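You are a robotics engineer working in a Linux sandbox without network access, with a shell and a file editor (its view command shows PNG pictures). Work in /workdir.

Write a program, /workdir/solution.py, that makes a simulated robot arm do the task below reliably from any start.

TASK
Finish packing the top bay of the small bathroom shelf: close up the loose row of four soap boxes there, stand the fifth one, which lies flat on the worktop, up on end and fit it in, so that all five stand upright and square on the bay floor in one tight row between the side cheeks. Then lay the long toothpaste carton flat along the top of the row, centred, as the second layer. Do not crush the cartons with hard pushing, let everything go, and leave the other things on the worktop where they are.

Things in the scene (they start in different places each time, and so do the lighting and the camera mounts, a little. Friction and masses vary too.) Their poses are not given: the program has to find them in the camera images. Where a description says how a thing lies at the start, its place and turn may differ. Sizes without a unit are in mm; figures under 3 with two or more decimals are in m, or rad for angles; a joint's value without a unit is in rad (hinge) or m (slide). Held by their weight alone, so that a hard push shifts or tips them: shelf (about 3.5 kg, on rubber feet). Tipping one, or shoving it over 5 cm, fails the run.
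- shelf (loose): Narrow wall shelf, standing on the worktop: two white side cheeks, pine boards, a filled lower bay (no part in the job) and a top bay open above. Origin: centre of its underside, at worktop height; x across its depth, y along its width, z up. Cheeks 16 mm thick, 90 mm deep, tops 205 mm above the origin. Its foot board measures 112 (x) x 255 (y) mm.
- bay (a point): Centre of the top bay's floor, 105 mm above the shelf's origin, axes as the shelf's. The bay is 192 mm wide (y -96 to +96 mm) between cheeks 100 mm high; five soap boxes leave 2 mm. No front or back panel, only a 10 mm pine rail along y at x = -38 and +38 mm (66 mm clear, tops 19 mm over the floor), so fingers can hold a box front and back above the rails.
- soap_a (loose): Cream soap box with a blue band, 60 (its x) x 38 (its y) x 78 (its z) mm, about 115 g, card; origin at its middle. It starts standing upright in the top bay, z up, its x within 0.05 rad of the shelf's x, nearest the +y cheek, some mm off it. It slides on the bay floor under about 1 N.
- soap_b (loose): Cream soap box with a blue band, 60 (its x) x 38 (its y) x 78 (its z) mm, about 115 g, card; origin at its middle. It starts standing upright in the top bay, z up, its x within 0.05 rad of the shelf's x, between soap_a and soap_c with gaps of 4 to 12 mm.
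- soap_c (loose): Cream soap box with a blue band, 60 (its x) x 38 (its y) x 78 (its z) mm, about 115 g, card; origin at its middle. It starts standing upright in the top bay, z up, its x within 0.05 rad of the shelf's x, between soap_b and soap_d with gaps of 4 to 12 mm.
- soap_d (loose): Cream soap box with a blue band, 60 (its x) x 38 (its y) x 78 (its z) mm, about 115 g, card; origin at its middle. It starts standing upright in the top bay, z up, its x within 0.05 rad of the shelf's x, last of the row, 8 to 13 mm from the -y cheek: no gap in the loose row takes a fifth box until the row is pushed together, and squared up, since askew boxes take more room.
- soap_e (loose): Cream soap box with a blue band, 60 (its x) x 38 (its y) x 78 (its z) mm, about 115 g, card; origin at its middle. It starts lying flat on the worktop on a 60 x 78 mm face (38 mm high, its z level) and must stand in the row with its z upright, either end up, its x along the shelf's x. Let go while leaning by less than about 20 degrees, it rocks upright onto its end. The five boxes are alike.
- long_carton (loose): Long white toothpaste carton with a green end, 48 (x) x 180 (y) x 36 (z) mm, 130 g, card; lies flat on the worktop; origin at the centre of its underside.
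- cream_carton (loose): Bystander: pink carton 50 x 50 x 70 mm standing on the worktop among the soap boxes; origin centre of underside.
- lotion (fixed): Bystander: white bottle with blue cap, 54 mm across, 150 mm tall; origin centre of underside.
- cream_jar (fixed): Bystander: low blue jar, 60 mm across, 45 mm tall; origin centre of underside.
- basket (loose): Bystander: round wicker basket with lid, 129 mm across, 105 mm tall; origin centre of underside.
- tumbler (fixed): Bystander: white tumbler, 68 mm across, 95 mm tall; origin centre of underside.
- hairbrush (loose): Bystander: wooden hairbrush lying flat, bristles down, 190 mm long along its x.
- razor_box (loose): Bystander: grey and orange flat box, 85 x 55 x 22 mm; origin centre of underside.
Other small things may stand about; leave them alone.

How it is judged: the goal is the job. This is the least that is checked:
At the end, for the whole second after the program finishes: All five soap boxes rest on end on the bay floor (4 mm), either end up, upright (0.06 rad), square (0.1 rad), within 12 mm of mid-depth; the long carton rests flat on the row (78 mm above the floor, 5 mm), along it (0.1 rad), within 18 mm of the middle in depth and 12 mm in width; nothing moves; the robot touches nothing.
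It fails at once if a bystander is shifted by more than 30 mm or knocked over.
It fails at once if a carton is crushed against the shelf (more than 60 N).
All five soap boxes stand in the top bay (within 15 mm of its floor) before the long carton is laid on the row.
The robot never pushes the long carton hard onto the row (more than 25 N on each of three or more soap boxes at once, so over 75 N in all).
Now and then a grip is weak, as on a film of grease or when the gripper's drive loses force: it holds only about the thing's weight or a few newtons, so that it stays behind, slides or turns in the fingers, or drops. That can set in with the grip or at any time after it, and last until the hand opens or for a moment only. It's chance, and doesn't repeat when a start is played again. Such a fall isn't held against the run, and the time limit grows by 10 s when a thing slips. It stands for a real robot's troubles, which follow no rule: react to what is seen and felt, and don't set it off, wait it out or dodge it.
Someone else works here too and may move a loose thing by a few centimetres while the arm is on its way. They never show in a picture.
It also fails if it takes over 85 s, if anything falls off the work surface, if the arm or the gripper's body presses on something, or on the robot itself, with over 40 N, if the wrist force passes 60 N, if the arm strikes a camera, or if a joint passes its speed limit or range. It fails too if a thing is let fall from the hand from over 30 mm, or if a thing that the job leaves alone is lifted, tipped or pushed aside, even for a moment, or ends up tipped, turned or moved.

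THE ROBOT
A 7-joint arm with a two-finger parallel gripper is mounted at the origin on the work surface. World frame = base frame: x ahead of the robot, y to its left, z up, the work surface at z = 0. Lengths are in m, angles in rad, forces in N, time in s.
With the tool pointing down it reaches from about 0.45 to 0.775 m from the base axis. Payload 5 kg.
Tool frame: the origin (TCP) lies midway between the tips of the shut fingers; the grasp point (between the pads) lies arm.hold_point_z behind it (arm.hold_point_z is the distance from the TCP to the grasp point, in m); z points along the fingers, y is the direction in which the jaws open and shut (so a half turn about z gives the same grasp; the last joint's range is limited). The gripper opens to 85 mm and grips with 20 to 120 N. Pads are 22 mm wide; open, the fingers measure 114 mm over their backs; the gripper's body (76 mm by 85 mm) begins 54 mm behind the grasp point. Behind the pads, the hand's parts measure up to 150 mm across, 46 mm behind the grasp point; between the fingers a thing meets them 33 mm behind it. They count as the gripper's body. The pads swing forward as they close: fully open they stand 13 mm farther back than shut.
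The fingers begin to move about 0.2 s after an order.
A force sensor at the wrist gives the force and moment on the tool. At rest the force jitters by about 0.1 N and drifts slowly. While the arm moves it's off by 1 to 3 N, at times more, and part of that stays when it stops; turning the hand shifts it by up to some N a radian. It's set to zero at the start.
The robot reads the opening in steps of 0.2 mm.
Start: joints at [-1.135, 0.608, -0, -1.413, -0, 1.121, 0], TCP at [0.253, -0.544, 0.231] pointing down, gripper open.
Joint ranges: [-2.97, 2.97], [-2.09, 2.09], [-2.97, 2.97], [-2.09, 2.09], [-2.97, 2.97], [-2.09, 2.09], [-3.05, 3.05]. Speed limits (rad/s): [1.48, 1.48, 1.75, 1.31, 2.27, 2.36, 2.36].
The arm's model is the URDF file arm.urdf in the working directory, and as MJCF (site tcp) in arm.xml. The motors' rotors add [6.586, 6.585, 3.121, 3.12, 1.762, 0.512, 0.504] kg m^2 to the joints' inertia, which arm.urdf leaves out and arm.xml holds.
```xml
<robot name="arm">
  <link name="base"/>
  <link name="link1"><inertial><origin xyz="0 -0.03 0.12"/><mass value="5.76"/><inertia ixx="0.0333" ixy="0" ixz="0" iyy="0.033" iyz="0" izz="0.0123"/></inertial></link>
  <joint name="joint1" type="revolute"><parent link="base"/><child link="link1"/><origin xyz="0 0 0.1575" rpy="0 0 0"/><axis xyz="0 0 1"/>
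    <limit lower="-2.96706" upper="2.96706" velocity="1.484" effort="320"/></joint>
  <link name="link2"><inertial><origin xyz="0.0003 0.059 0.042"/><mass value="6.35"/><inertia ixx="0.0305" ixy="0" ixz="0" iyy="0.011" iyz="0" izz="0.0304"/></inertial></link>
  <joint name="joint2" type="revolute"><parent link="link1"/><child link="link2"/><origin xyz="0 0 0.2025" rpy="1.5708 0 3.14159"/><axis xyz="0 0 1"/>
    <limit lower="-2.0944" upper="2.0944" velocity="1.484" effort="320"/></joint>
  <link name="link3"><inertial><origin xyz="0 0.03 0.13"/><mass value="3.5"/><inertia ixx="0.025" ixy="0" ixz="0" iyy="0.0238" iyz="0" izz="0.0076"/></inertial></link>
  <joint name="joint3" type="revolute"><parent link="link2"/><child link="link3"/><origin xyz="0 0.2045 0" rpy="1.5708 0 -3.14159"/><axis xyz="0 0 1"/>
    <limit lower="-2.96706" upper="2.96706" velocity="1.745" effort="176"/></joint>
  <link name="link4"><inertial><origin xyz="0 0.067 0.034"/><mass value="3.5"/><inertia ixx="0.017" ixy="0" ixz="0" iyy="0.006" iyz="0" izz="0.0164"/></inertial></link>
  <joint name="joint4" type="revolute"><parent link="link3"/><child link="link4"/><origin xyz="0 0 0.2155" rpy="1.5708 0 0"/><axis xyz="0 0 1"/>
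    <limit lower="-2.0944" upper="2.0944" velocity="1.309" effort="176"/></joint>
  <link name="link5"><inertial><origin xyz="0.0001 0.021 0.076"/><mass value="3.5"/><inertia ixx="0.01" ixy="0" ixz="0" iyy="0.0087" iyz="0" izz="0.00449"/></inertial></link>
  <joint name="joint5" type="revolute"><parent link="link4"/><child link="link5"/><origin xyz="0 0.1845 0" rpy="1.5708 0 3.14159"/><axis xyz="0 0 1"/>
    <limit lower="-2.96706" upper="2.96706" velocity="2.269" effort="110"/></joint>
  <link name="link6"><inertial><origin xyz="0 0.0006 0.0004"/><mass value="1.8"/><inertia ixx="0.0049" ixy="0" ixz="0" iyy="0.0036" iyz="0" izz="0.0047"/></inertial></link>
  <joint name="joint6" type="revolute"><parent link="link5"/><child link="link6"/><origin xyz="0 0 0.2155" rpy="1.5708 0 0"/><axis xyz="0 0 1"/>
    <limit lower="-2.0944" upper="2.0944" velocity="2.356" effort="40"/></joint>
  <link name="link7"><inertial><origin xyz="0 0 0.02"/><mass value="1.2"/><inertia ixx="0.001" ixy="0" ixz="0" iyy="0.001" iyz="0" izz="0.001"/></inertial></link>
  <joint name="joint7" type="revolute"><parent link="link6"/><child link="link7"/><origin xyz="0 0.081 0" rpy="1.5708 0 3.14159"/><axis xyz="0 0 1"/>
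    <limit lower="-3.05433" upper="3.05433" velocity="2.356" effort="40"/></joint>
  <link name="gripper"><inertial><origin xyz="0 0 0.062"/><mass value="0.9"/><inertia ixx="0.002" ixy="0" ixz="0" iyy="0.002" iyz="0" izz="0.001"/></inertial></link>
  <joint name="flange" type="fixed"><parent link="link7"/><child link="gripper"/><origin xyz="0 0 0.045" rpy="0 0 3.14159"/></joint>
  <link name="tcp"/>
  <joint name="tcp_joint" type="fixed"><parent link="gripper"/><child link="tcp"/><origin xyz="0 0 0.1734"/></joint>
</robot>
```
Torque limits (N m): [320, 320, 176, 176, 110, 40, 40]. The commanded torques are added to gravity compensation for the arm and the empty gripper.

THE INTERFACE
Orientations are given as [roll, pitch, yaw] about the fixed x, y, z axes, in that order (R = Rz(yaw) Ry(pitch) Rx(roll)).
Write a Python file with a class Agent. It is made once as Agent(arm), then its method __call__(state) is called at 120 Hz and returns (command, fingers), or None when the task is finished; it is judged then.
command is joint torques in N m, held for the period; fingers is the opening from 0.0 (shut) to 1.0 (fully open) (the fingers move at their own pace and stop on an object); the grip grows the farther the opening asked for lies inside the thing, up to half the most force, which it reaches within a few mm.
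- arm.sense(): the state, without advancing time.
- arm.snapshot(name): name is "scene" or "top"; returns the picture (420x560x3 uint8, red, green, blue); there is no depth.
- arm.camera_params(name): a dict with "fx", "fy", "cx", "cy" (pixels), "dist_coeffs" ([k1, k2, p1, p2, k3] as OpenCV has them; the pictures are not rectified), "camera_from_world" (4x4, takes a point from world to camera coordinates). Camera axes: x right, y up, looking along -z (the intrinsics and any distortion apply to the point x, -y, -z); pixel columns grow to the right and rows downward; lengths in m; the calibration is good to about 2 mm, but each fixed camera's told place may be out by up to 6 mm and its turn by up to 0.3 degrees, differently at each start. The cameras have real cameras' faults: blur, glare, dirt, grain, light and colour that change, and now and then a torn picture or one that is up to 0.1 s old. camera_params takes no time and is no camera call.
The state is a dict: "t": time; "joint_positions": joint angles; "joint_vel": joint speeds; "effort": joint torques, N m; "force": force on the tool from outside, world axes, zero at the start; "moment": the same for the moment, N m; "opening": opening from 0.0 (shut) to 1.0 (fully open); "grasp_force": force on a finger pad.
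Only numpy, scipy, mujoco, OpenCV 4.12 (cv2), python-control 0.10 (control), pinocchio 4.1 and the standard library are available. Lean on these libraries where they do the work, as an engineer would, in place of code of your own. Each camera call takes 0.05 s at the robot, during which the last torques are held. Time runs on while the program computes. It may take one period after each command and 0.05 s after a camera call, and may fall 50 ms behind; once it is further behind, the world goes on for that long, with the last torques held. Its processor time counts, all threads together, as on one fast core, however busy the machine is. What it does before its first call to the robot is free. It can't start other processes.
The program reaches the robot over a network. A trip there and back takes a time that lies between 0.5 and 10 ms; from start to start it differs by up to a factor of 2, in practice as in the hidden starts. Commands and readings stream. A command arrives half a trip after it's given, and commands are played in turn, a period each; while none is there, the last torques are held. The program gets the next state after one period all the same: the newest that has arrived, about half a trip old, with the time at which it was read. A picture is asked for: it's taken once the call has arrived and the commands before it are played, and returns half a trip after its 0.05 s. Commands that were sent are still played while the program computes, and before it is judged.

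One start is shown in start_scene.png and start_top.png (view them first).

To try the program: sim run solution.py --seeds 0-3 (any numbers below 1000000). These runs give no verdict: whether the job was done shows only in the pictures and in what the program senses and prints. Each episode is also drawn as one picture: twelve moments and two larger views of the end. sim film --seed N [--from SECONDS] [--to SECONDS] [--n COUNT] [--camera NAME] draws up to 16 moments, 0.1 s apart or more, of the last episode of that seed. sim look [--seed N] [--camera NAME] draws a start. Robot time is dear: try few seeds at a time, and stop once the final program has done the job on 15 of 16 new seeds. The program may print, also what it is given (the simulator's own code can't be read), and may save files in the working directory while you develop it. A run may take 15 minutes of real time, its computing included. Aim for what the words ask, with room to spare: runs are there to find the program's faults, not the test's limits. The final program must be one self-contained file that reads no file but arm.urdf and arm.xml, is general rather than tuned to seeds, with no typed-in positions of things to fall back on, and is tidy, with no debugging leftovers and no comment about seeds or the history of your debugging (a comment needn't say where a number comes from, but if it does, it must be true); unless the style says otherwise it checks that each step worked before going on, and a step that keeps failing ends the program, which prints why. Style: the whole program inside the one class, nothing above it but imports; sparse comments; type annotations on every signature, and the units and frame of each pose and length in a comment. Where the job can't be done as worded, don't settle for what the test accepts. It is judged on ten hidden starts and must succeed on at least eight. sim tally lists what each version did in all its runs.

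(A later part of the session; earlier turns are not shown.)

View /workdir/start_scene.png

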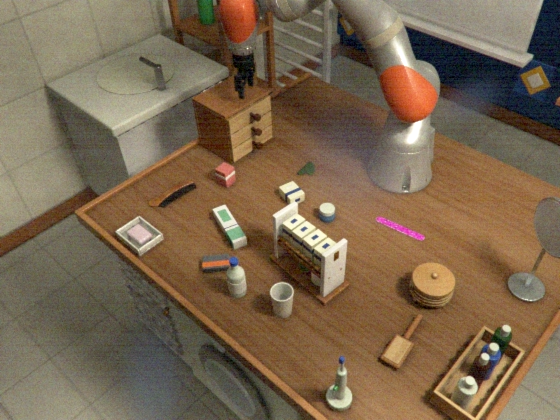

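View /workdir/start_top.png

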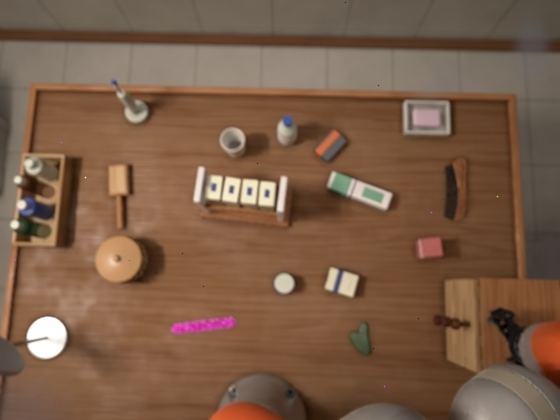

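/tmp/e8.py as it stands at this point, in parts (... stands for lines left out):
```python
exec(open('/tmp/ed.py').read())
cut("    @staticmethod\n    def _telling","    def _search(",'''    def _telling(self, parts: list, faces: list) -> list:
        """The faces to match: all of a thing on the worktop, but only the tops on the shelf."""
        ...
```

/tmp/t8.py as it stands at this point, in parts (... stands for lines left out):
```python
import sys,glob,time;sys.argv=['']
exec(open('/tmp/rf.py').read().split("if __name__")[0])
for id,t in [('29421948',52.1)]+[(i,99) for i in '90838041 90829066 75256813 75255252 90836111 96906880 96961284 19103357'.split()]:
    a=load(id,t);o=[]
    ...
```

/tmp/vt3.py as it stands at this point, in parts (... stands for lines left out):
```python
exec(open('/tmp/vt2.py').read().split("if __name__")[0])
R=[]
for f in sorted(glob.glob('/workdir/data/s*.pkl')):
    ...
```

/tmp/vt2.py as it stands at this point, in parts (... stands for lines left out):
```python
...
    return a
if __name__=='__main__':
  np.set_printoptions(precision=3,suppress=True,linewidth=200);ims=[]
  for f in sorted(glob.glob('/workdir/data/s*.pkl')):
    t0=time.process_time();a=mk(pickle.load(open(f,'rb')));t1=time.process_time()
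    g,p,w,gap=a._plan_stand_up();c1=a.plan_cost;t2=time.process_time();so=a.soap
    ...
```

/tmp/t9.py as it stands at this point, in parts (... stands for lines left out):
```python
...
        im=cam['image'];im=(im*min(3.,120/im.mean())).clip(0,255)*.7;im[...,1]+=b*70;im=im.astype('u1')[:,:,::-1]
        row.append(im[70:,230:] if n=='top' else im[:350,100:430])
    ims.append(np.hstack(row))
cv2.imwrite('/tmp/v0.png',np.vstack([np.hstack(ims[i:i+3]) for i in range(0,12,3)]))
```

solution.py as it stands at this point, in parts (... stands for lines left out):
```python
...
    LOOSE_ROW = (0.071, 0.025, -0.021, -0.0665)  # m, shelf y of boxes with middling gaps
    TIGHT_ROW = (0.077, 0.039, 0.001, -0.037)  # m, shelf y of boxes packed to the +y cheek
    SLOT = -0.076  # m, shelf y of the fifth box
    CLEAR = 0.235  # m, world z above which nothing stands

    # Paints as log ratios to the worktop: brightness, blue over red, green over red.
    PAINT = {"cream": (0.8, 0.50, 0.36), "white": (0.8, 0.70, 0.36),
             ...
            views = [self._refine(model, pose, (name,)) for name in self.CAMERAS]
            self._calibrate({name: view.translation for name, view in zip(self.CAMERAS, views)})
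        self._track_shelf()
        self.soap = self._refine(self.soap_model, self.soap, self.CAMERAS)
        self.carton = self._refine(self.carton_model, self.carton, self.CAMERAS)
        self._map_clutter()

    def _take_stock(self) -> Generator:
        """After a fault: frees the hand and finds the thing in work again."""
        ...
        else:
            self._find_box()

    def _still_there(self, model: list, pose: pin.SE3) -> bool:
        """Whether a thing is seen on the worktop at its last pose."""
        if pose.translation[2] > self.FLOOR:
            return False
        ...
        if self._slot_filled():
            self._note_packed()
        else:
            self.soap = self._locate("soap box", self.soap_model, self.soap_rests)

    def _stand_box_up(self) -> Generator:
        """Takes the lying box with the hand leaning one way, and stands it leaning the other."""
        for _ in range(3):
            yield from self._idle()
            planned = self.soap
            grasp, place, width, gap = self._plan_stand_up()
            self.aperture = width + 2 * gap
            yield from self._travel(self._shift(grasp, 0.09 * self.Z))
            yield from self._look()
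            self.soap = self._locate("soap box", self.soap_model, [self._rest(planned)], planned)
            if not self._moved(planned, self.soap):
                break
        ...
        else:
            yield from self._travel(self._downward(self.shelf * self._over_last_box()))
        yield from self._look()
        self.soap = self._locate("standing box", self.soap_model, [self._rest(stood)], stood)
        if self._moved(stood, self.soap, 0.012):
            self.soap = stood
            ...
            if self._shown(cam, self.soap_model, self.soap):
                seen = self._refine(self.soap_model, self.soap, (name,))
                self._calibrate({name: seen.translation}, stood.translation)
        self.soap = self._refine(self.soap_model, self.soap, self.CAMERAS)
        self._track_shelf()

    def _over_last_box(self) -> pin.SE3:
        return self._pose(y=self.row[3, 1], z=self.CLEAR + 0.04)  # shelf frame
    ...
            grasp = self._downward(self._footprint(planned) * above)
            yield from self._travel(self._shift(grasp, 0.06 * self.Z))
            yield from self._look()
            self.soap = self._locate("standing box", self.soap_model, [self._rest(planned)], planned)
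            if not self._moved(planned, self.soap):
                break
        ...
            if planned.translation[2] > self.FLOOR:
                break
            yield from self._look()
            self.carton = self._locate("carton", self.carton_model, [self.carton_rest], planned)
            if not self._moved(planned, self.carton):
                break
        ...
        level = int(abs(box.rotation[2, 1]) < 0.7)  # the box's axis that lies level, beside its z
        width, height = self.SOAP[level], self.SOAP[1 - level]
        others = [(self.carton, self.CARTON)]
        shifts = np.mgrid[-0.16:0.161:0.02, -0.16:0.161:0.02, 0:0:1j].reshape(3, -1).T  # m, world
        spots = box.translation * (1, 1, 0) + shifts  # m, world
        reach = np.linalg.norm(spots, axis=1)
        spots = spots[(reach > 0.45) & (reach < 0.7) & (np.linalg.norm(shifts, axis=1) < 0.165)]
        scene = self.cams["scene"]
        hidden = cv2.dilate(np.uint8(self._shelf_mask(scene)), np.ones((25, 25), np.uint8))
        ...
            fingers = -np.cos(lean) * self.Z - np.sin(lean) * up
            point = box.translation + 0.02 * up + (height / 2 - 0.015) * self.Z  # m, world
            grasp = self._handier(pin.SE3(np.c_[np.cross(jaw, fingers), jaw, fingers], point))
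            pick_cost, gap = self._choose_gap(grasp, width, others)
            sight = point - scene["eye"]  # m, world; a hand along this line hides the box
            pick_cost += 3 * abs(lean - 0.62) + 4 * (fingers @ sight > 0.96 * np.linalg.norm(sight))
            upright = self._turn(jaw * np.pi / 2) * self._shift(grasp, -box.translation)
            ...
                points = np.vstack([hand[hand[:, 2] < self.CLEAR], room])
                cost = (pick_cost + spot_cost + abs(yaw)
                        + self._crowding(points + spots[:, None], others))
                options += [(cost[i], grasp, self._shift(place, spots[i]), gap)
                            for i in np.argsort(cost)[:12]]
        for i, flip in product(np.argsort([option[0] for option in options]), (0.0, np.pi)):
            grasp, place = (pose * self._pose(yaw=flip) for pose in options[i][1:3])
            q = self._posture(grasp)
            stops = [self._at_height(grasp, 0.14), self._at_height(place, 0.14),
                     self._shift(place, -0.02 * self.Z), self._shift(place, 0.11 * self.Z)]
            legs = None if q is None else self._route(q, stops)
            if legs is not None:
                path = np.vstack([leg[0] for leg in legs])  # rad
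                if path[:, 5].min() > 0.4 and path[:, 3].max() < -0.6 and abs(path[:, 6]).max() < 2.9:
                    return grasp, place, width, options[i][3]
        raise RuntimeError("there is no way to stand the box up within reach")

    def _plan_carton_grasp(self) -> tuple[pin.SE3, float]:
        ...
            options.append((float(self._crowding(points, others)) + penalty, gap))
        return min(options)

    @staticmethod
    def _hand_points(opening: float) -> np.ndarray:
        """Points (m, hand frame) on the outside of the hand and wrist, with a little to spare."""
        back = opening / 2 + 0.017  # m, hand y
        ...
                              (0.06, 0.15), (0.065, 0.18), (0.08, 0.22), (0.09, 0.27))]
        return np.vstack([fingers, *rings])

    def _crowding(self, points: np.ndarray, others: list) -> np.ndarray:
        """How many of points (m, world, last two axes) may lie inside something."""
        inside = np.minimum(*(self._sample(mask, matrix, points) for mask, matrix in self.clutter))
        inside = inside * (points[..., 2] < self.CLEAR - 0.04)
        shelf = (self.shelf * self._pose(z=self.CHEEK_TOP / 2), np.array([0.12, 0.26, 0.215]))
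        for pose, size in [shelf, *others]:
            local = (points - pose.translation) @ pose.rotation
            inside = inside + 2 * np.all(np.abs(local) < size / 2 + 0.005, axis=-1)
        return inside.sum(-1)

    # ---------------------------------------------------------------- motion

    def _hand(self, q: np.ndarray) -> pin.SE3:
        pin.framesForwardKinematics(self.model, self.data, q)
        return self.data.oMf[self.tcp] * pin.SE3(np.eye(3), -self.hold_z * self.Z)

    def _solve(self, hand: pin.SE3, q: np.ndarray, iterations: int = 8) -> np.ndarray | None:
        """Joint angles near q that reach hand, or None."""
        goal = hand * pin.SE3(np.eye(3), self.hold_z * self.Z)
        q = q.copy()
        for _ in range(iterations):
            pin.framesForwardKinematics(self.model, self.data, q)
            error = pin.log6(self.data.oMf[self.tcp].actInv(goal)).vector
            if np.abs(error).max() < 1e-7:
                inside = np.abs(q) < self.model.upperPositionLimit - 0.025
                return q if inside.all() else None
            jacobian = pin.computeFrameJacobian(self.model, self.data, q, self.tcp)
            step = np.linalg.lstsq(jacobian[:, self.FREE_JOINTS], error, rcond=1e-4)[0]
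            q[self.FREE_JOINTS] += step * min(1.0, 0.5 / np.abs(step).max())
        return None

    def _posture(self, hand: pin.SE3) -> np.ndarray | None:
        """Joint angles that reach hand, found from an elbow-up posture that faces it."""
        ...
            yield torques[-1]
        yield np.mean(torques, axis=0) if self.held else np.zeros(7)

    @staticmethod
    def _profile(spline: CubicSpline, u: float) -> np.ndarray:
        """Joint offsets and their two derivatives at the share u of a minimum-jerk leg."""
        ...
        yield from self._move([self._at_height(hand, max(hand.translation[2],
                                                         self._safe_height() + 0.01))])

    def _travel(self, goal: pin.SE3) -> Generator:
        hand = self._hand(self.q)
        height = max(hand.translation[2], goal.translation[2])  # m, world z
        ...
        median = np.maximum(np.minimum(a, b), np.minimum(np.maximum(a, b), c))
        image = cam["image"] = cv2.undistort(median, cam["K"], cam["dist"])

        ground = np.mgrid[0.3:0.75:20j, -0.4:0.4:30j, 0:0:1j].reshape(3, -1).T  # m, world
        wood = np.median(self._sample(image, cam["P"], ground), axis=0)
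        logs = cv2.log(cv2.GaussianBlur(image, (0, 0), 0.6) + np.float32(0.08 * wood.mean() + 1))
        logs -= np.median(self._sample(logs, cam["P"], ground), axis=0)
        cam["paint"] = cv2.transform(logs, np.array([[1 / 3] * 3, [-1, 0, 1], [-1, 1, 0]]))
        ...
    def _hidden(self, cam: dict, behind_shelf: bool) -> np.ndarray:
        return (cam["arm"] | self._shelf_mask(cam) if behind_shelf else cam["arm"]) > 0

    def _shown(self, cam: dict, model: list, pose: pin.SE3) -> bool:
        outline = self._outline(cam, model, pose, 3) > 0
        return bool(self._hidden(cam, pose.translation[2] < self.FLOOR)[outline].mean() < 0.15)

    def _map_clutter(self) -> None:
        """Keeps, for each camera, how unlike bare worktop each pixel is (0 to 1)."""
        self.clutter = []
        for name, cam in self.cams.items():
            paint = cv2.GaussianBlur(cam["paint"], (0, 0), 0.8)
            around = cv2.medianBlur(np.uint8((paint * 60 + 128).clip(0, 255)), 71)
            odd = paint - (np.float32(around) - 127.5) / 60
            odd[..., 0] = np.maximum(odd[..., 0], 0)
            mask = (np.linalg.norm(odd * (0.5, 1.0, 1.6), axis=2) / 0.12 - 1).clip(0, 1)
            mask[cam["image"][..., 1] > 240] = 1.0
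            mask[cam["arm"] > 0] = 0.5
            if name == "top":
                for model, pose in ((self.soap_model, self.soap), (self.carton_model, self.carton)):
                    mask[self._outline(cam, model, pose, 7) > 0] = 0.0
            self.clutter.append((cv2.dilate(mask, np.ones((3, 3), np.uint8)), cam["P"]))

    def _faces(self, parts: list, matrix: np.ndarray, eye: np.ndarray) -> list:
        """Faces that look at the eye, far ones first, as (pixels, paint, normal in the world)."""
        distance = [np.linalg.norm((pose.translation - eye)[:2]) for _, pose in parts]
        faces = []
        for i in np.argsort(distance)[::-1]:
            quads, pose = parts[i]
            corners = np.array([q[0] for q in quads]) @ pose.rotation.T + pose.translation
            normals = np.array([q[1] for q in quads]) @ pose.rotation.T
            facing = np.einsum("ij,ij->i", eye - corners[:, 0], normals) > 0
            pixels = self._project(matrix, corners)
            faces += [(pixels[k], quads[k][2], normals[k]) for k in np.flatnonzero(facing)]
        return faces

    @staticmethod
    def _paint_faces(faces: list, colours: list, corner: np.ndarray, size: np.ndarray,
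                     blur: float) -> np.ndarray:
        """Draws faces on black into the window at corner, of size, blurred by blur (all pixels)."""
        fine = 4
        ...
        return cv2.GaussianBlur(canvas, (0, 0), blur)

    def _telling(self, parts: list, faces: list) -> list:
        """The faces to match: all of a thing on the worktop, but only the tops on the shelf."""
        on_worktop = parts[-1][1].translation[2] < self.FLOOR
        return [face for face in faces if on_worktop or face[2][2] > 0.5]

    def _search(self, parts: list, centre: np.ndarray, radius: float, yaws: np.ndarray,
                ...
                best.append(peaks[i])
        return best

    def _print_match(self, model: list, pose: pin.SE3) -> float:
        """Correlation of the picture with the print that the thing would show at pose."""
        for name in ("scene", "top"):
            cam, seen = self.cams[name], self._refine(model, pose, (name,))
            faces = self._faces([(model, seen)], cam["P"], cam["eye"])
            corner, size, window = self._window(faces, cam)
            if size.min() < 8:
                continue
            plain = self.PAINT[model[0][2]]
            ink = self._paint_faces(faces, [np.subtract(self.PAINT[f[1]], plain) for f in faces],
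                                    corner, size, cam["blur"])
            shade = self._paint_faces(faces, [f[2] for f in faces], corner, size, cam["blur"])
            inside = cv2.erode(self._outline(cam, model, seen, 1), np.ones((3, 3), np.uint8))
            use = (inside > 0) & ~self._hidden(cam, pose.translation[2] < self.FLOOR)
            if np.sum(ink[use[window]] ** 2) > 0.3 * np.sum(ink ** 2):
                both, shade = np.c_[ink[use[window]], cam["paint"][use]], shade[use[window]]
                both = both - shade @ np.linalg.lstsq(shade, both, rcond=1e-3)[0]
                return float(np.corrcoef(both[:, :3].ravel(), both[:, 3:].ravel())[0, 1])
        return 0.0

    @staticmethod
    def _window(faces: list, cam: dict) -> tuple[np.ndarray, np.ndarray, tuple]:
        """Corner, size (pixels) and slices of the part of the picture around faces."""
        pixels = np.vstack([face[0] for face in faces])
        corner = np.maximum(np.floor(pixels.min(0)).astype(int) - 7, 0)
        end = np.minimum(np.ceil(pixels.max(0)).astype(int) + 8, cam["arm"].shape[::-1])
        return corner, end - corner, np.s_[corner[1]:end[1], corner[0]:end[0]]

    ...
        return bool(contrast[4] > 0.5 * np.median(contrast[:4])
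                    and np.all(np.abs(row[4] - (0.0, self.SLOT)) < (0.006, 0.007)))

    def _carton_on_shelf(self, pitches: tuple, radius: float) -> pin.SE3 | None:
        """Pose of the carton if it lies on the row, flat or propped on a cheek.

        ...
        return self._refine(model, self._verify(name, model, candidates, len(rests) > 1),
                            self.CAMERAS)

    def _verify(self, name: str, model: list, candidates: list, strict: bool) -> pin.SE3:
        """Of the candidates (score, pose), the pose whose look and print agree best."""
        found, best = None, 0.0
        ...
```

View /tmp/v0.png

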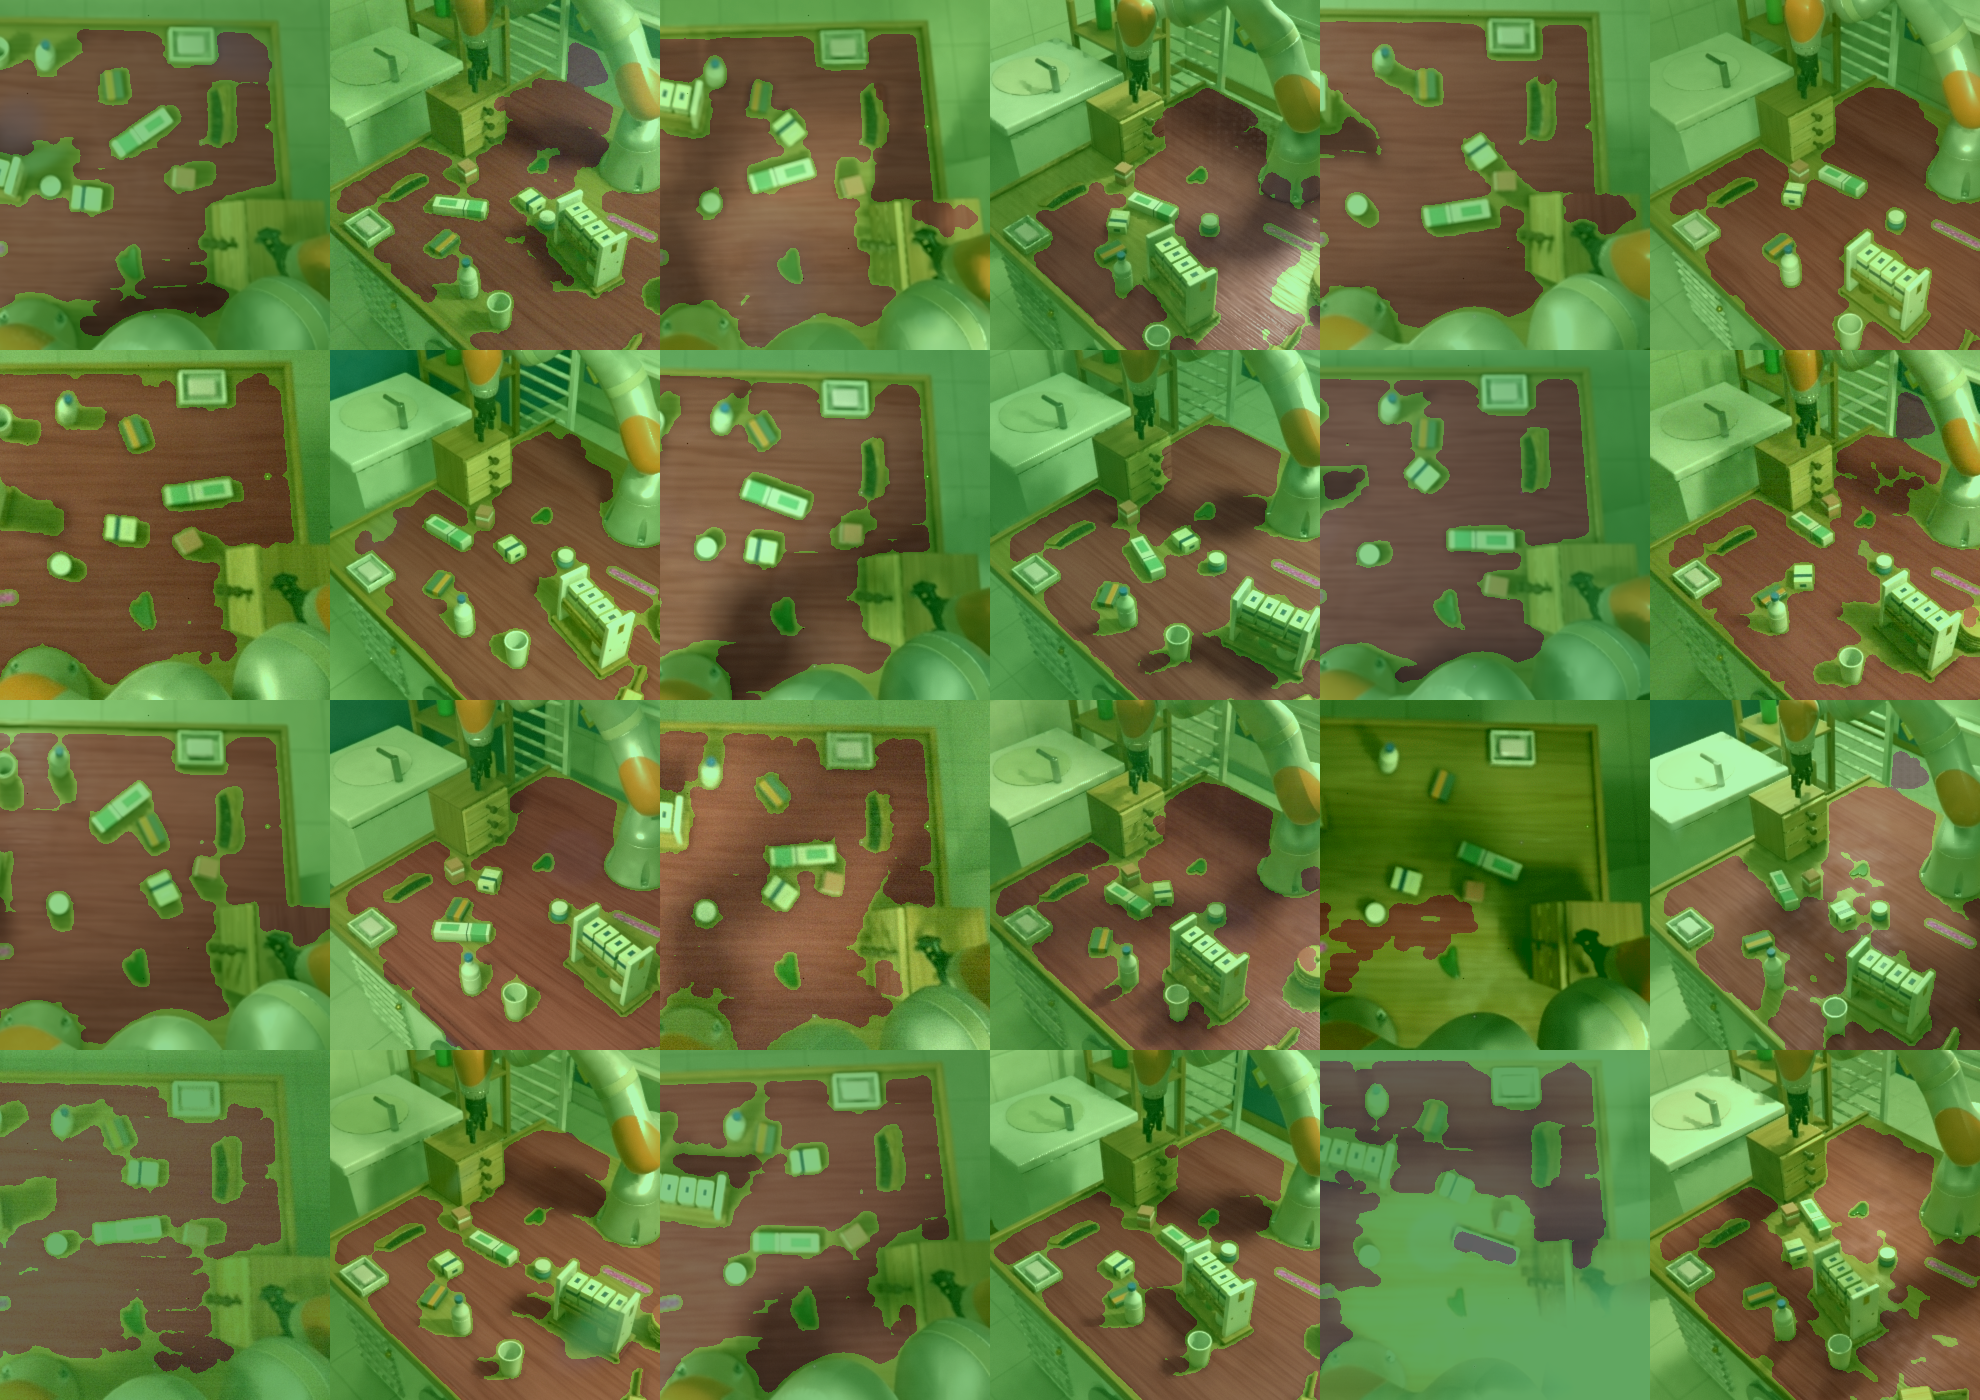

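```bash
cd /workdir; cat > /tmp/e10.py <<'E'
exec(open('/tmp/ed.py').read())
cut("    def _map_clutter","    def _faces(",'''    def _map_clutter(self) -> None:
        """Keeps two masks (0 to 1) for each camera of what is not bare worktop.

        The fine one goes by colour. The bulky one is all that the smooth worktop does not reach
        without crossing an edge, so that it also covers wooden things.
        """
        self.clutter = {}
        for name, cam in self.cams.items():
            paint = cv2.GaussianBlur(cam["paint"], (0, 0), 0.8)
            around = cv2.medianBlur(np.uint8((paint * 60 + 128).clip(0, 255)), 71)
            odd = paint - (np.float32(around) - 127.5) / 60
            odd[..., 0] = np.maximum(odd[..., 0], 0)
            fine = (np.linalg.norm(odd * (0.5, 1.0, 1.6), axis=2) / 0.12 - 1).clip(0, 1)
            fine[cam["image"][..., 1] > 240] = 1.0
            fine[cam["arm"] > 0] = 0.5
            fine = cv2.dilate(fine, np.ones((3, 3), np.uint8))

            light = cv2.GaussianBlur(cam["paint"][..., 0], (0, 0), 1.2)
            slope = np.hypot(cv2.Sobel(light, -1, 1, 0), cv2.Sobel(light, -1, 0, 1))
            edges = (slope > 3 * np.median(self._sample(slope, cam["P"], self.GROUND))) | (fine > 0.45)
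            disc = cv2.getStructuringElement(cv2.MORPH_ELLIPSE, (13, 13))
            edges = cv2.morphologyEx(np.uint8(edges), cv2.MORPH_CLOSE, disc)
            count, regions = cv2.connectedComponents(1 - edges, connectivity=4)
            hits = np.bincount(self._sample(regions, cam["P"], self.GROUND), minlength=count)
            bulky = np.float32((hits[regions] < 10) | (edges > 0))

            if name == "top":
                for model, pose in ((self.soap_model, self.soap), (self.carton_model, self.carton)):
                    fine[self._outline(cam, model, pose, 5) > 0] = 0.0
            self.clutter[name] = (fine, bulky, cam["P"])

''')
rep("        ground = np.mgrid[0.3:0.75:20j, -0.4:0.4:30j, 0:0:1j].reshape(3, -1).T  # m, world\n","")
rep('cam["P"], ground)','cam["P"], self.GROUND)')
rep("    CLEAR = 0.235  # m, world z above which nothing stands\n","    CLEAR = 0.235  # m, world z above which nothing in the way stands\n    GROUND = np.mgrid[0.3:0.75:20j, -0.4:0.4:30j, 0:0:1j].reshape(3, -1).T  # m, world, in reach\n")
cut("    def _crowding","    # ---------------------------------------------------------------- motion",'''    def _crowding(self, points: np.ndarray, others: list) -> np.ndarray:
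        """How many of points (m, world, last two axes) may lie inside something.

        others: (pose, size in m) of things to avoid besides the shelf and the mapped clutter.
        """
        inside = np.minimum(*(self._sample(fine, matrix, points)
                              for fine, _, matrix in self.clutter.values()))
        inside = inside * (points[..., 2] < self.CLEAR - 0.04)
        shelf = (self.shelf * self._pose(z=self.CHEEK_TOP / 2), np.array([0.12, 0.26, 0.215]))
        for pose, size in [shelf, *others]:
            local = (points - pose.translation) @ pose.rotation
            inside = inside + 2 * np.all(np.abs(local) < size / 2 + 0.005, axis=-1)
        return inside.sum(-1)

    def _arm_crowding(self, q: np.ndarray) -> float:
        """How many points around the forearm and the wrist at q may lie inside something tall."""
        hand = self._hand(q).translation
        elbow, wrist = (self.data.oMi[joint].translation for joint in (4, 6))
        balls = ([(wrist + s * (elbow - wrist), 0.11) for s in (0.0, 0.2, 0.4, 0.6)]
                 + [(wrist + s * (hand - wrist), r) for s, r in ((0.4, 0.07), (0.7, 0.06))])  # m
        rays = np.array([ray for ray in product((-1, 0, 1), (-1, 0, 1), (-1, 0)) if any(ray)])
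        rays = rays / np.linalg.norm(rays, axis=1, keepdims=True)
        points = np.vstack([centre + radius * rays for centre, radius in balls])  # m, world
        points = points[(points[:, 2] > 0.07) & (points[:, 2] < self.CLEAR - 0.01)]

        # Whatever holds a point stands on the worktop, so it also holds the column below.
        columns = points * np.array([(1, 1, s) for s in (0.85, 0.6, 0.35, 0.1)])[:, None]
        top, scene = (self._sample(*self.clutter[name][1:], columns) for name in self.CAMERAS)
        return float(np.sum(scene.min(0) * (0.2 + 0.8 * top.mean(0))))

''')
cut("                options += [(cost[i], grasp, self._shift(place, spots[i]), gap)",'        raise RuntimeError("there is no way','''                for i in np.argsort(cost)[:10]:
                    goal = self._shift(place, spots[i])
                    q = self._posture(goal, limited=False)
                    if q is not None:
                        options.append((cost[i] + 3 * self._arm_crowding(q), grasp, goal, gap))
        hand = self._hand(self.q)
        for i, flip in product(np.argsort([option[0] for option in options]), (0.0, np.pi)):
            grasp, place = (pose * self._pose(yaw=flip) for pose in options[i][1:3])
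            legs = self._route(self.q, [
                *self._way(hand, grasp), self._at_height(grasp, 0.14), self._at_height(place, 0.14),
                self._shift(place, -0.02 * self.Z), self._at_height(place, self.CLEAR + 0.04)])
            if legs is not None:
                path = np.vstack([leg[0] for leg in legs])  # rad
                if path[:, 5].min() > 0.3 and path[:, 3].max() < -0.5 and abs(path[:, 6]).max() < 2.9:
                    self.dbg = options[i][0]
                    return grasp, place, width, options[i][3]
''')
rep("self._posture(goal, limited=False)","self._posture(self._handier(goal))")
rep('''            pick_cost, gap = self._choose_gap(grasp, width, others)
''','''            q = self._posture(grasp)
            if q is None:
                continue
            pick_cost, gap = self._choose_gap(grasp, width, others)
            pick_cost += 3 * self._arm_crowding(q)
''')
rep("np.mgrid[-0.16:0.161:0.02, -0.16:0.161:0.02, 0:0:1j]","np.mgrid[-0.2:0.201:0.025, -0.2:0.201:0.025, 0:0:1j]")
rep("axis=1) < 0.165)]","axis=1) < 0.205)]")
cut("    def _travel(","    def _felt",'''    def _way(self, hand: pin.SE3, goal: pin.SE3) -> list:
        """Stops from hand to goal: up, across (over everything, unless it is near) and down."""
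        height = max(hand.translation[2], goal.translation[2])  # m, world z
        if self._moved(hand, goal, 0.06, 0.5):
            height = max(height, self._safe_height())
        stops = [self._at_height(goal, height)]
        if hand.translation[2] < height - 0.002:
            stops.insert(0, self._at_height(hand, height))
        if goal.translation[2] < height - 0.002:
            stops.append(goal)
        return stops

    def _travel(self, goal: pin.SE3) -> Generator:
        yield from self._move(self._way(self._hand(self.q), goal))

''')
rep('self._locate("soap box", self.soap_model, [self._rest(planned)], planned)','self._follow("soap box", self.soap_model, self._rest(planned), planned)')
rep('self._locate("standing box", self.soap_model, [self._rest(planned)], planned)','self._follow("standing box", self.soap_model, self._rest(planned), planned)')
rep('self._locate("carton", self.carton_model, [self.carton_rest], planned)','self._follow("carton", self.carton_model, self.carton_rest, planned)')
rep('self._locate("standing box", self.soap_model, [self._rest(stood)], stood)','self._follow("standing box", self.soap_model, self._rest(stood), stood)')
rep("    def _verify(",'''    def _follow(self, name: str, model: list, rest: pin.SE3, last: pin.SE3) -> pin.SE3:
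        """Pose of a thing near its last one, which stands if the arm and the shelf hide it."""
        try:
            return self._locate(name, model, [rest], last)
        except RuntimeError:
            if any(self._shown(cam, model, last, 0.6) for cam in self.cams.values()):
                raise
            return last

    def _verify(''')
rep("model: list, pose: pin.SE3) -> bool:\n        outline","model: list, pose: pin.SE3, share: float = 0.85) -> bool:\n        outline")
rep("[outline].mean() < 0.15)","[outline].mean() < 1 - share)")
rep('''        self.soap = self._refine(self.soap_model, self.soap, self.CAMERAS)
        self._track_shelf()

    def _over''','''        self.soap = self._footprint(stood) * self._rest(stood)
        self._track_shelf()

    def _over''')

# box on the shelf
rep('''        else:
            self.soap = self._locate("soap box", self.soap_model, self.soap_rests)
''','''            return
        try:
            self.soap = self._locate("soap box", self.soap_model, self.soap_rests)
        except RuntimeError:
            self.soap = self._box_on_shelf()
''')
rep("    def _carton_on_shelf",'''    def _box_on_shelf(self) -> pin.SE3:
        """Pose of the fifth box where it has come to rest on the row, a cheek or a rail."""
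        poses = [self._pose(y=self.SLOT, z=self.FLOOR + lift) * rest  # shelf frame
                 for lift in np.arange(0.012, 0.075, 0.007) for rest in self.soap_rests[2:]]
        corners = np.array([(0, 1, 1), (0, 1, -1), (0, -1, -1), (0, -1, 1)]) * self.SOAP / 2
        rim = np.linspace(corners, np.roll(corners, 1, axis=0), 20).reshape(-1, 3)  # m, box frame
        bounds = (-self.HALF_BAY - 0.016, -self.HALF_BAY, self.row[3, 1] - 0.019, self.HALF_BAY)
        levels = np.array([0.0, self.CHEEK_TOP, self.FLOOR, self.ROW_TOP, self.CHEEK_TOP])
        for tilt, y in product(np.arange(0, 2 * np.pi, np.pi / 14), np.arange(-0.11, 0.03, 0.005)):
            turn = self._turn(tilt * self.X)
            points = rim @ turn.rotation.T
            z = np.max(levels[np.searchsorted(bounds, points[:, 1] + y)] - points[:, 2])
            poses.append(self._pose(y=y, z=z) * turn)
        scores = [self._print_in_view(self.soap_model, self.shelf * pose, self.cams["scene"]) or 0.0
                  for pose in poses]

        def build(p: np.ndarray) -> list:
            return [(self.soap_model, self.shelf * self._shift(guess, p[:3]) * self._turn(p[3:]))]

        found, best = None, 0.7
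        for guess in (poses[i] for i in np.argsort(scores)[-4:]):
            pose = build(self._fit(build, [0.0015] * 3 + [0.04] * 3, self.CAMERAS, False))[0][1]
            printed = self._print_in_view(self.soap_model, pose, self.cams["scene"]) or 0.0
            print(max(scores), printed, guess.translation, self.shelf.actInv(pose).translation, pin.rpy.matrixToRpy(self.shelf.actInv(pose).rotation))
            if printed > best and pose.translation[2] > self.FLOOR + self.SOAP[2] / 2 + 0.005:
                found, best = pose, printed
        if found is None:
            raise RuntimeError("the soap box is not to be seen")
        return found

    def _carton_on_shelf''')
cut("    def _print_match","    @staticmethod\n    def _window",'''    def _print_match(self, model: list, pose: pin.SE3) -> float:
        """How well the thing's print shows near pose, in the first camera that can tell."""
        for name in ("scene", "top"):
            match = self._print_in_view(model, self._refine(model, pose, (name,)), self.cams[name])
            if match is not None:
                return match
        return 0.0

    def _print_in_view(self, model: list, pose: pin.SE3, cam: dict) -> float | None:
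        """Correlation of the picture with the thing's print at pose; None if that is hidden."""
        faces = self._faces([(model, pose)], cam["P"], cam["eye"])
        corner, size, window = self._window(faces, cam)
        if size.min() < 8:
            return None
        plain = self.PAINT[model[0][2]]
        ink, shade, solid = (self._paint_faces(faces, colours, corner, size, cam["blur"])
                             for colours in ([np.subtract(self.PAINT[f[1]], plain) for f in faces],
                                             [f[2] for f in faces], [(1,)] * len(faces)))
        use = (solid > 0.95) & ~self._hidden(cam, pose.translation[2] < self.FLOOR)[window]
        if np.sum(ink[use] ** 2) <= 0.3 * np.sum(ink ** 2):
            return None
        both = np.c_[ink[use], cam["paint"][window][use]]
        both = both - shade[use] @ np.linalg.lstsq(shade[use], both, rcond=1e-3)[0]
        return float(np.corrcoef(both[:, :3].ravel(), both[:, 3:].ravel())[0, 1])

''')
rep('''        on_worktop = parts[-1][1].translation[2] < self.FLOOR
        return [face for face in faces if on_worktop or face[2][2] > 0.5]''','''        model, pose = parts[0]
        whole = len(parts) == 1 and (model is self.soap_model or pose.translation[2] < self.FLOOR)
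        return [face for face in faces if whole or face[2][2] > 0.5]''')
rep("all of a thing on the worktop, but only the tops on the shelf.","only the tops of the shelf and of what is packed in it.")
save()
E
python /tmp/e10.py; cat > /tmp/t8.py <<'E'
import sys,glob,time;sys.argv=['']
exec(open('/tmp/rf.py').read().split("if __name__")[0])
np.set_printoptions(precision=3)
for id,t in [('67887946',35.7),('67885992',32.1),('67890345',45.6)]:
    a=load(id,t);a.row=np.c_[np.zeros(4),a.TIGHT_ROW];s=a.shelf;a._track_shelf();print(s.actInv(a.shelf).translation,a.row[:,1]);t0=time.process_time()
    try:a._box_on_shelf()
    except RuntimeError as e:print(e)
    print(time.process_time()-t0)
E
export OMP_NUM_THREADS=1; python /tmp/t8.py; cat > /tmp/t10.py <<'E'
exec(open('/tmp/vt2.py').read().split("if __name__")[0])
np.set_printoptions(precision=2,suppress=True,linewidth=200);ims=[]
for f in sorted(glob.glob('/workdir/data/s*.pkl')):
    a=mk(pickle.load(open(f,'rb')));t1=time.process_time()
    g,p,w,gap=a._plan_stand_up();t2=time.process_time();o=[]
    cam=a.cams['top'];im=cam['image'];im=(im*min(3.,120/im.mean())).clip(0,255).astype('u1')[:,:,::-1].copy()
    for h,col in((g,(0,0,255)),(p,(255,0,0))):
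        q=a._posture(a._handier(h));c=a._arm_crowding(q);a._hand(q);W=a.data.oMi[6].translation.copy();E=a.data.oMi[4].translation.copy();o+=[round(c,1),W]
        X=np.array([h.translation,W,W+.5*(E-W)]);X[:,2]=np.minimum(X[:,2],.17);u=a._project(cam['P'],X).astype('i');cv2.polylines(im,[u],False,col,2);cv2.circle(im,u[1].tolist(),35,col,1)
    print(round(t2-t1,2),round(a.dbg,1),gap,*o);ims.append(im[70:,130:])
cv2.imwrite('/tmp/v0.png',np.vstack([np.hstack(ims[i:i+4]) for i in range(0,12,4)]))
E
python /tmp/t10.py
```

View /tmp/v0.png

```text
[-0.    -0.001  0.   ] [ 0.075  0.039  0.002 -0.037]
0.9220257410207146 0.8645758050541473 [ 0.    -0.07   0.217] [-0.    -0.073  0.218] [ 1.039 -0.043  0.041]
0.9220257410207146 0.9654143843953746 [ 0.    -0.08   0.216] [ 0.    -0.078  0.217] [ 0.815  0.002 -0.029]
0.9220257410207146 0.9648530564283719 [ 0.    -0.08   0.215] [ 0.    -0.078  0.216] [ 0.81   0.003 -0.027]
0.9220257410207146 0.9663635171408436 [ 0.    -0.075  0.221] [ 0.001 -0.078  0.217] [ 0.815 -0.    -0.025]
0.582537407
[0. 0. 0.] [ 0.077  0.039  0.001 -0.037]
0.8567506021740317 0.9735436916207925 [ 0.    -0.07   0.222] [ 0.004 -0.079  0.216] [0.561 0.016 0.019]
0.8567506021740317 0.9743028697917544 [ 0.    -0.08   0.215] [ 0.004 -0.079  0.216] [0.559 0.019 0.014]
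0.8567506021740317 0.9744377463898564 [ 0.    -0.075  0.218] [ 0.004 -0.079  0.216] [0.56  0.019 0.015]
0.8567506021740317 0.9729285430104981 [ 0.    -0.08   0.215] [ 0.004 -0.079  0.216] [0.555 0.019 0.018]
0.5463758409999999
[-0. -0.  0.] [ 0.078  0.04   0.002 -0.037]
0.22152280735497212 0.23088677213077732 [ 0.    -0.06   0.216] [-0.002 -0.07   0.201] [ 1.339 -0.309  0.028]
0.22152280735497212 0.18574156870587596 [ 0.    -0.01   0.226] [-0.003 -0.016  0.221] [2.743 0.017 0.055]
0.22152280735497212 0.21688820488688892 [ 0.    -0.065  0.217] [ 0.001 -0.074  0.206] [ 1.085 -0.297  0.178]
0.22152280735497212 0.23418666067454344 [ 0.    -0.09   0.223] [ 0.001 -0.092  0.213] [-1.951 -0.295  0.136]
the soap box is not to be seen
0.618725237
0.26 8.4 0.011 2.0 [ 0.38 -0.33  0.25] 0.0 [ 0.68 -0.03  0.22]
0.39 40.3 0.011 7.4 [ 0.49 -0.36  0.28] 2.2 [0.54 0.15 0.18]
0.39 12.5 0.011 2.0 [ 0.69 -0.23  0.22] 0.0 [ 0.36 -0.28  0.26]
0.41 9.4 0.011 2.0 [ 0.46 -0.03  0.25] 0.4 [ 0.61 -0.41  0.22]
0.31 10.5 0.011 2.8 [ 0.37 -0.38  0.25] 0.0 [0.67 0.01 0.22]
0.37 16.2 0.011 2.8 [ 0.51 -0.31  0.28] 1.6 [ 0.69 -0.05  0.18]
0.36 10.3 0.011 2.8 [ 0.27 -0.42  0.25] 0.0 [ 0.48 -0.07  0.22]
0.38 9.4 0.011 0.2 [ 0.35 -0.37  0.28] 2.0 [ 0.44 -0.05  0.18]
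0.35 57.0 0.011 7.0 [ 0.41 -0.28  0.28] 5.0 [0.73 0.01 0.18]
0.36 5.5 0.011 1.0 [ 0.62 -0.43  0.28] 0.0 [0.67 0.01 0.18]
1.28 42.4 0.011 6.6 [ 0.63 -0.15  0.28] 4.8 [ 0.59 -0.47  0.18]
0.41 82.5 0.011 11.2 [ 0.62 -0.11  0.25] 4.2 [ 0.53 -0.54  0.22]
```

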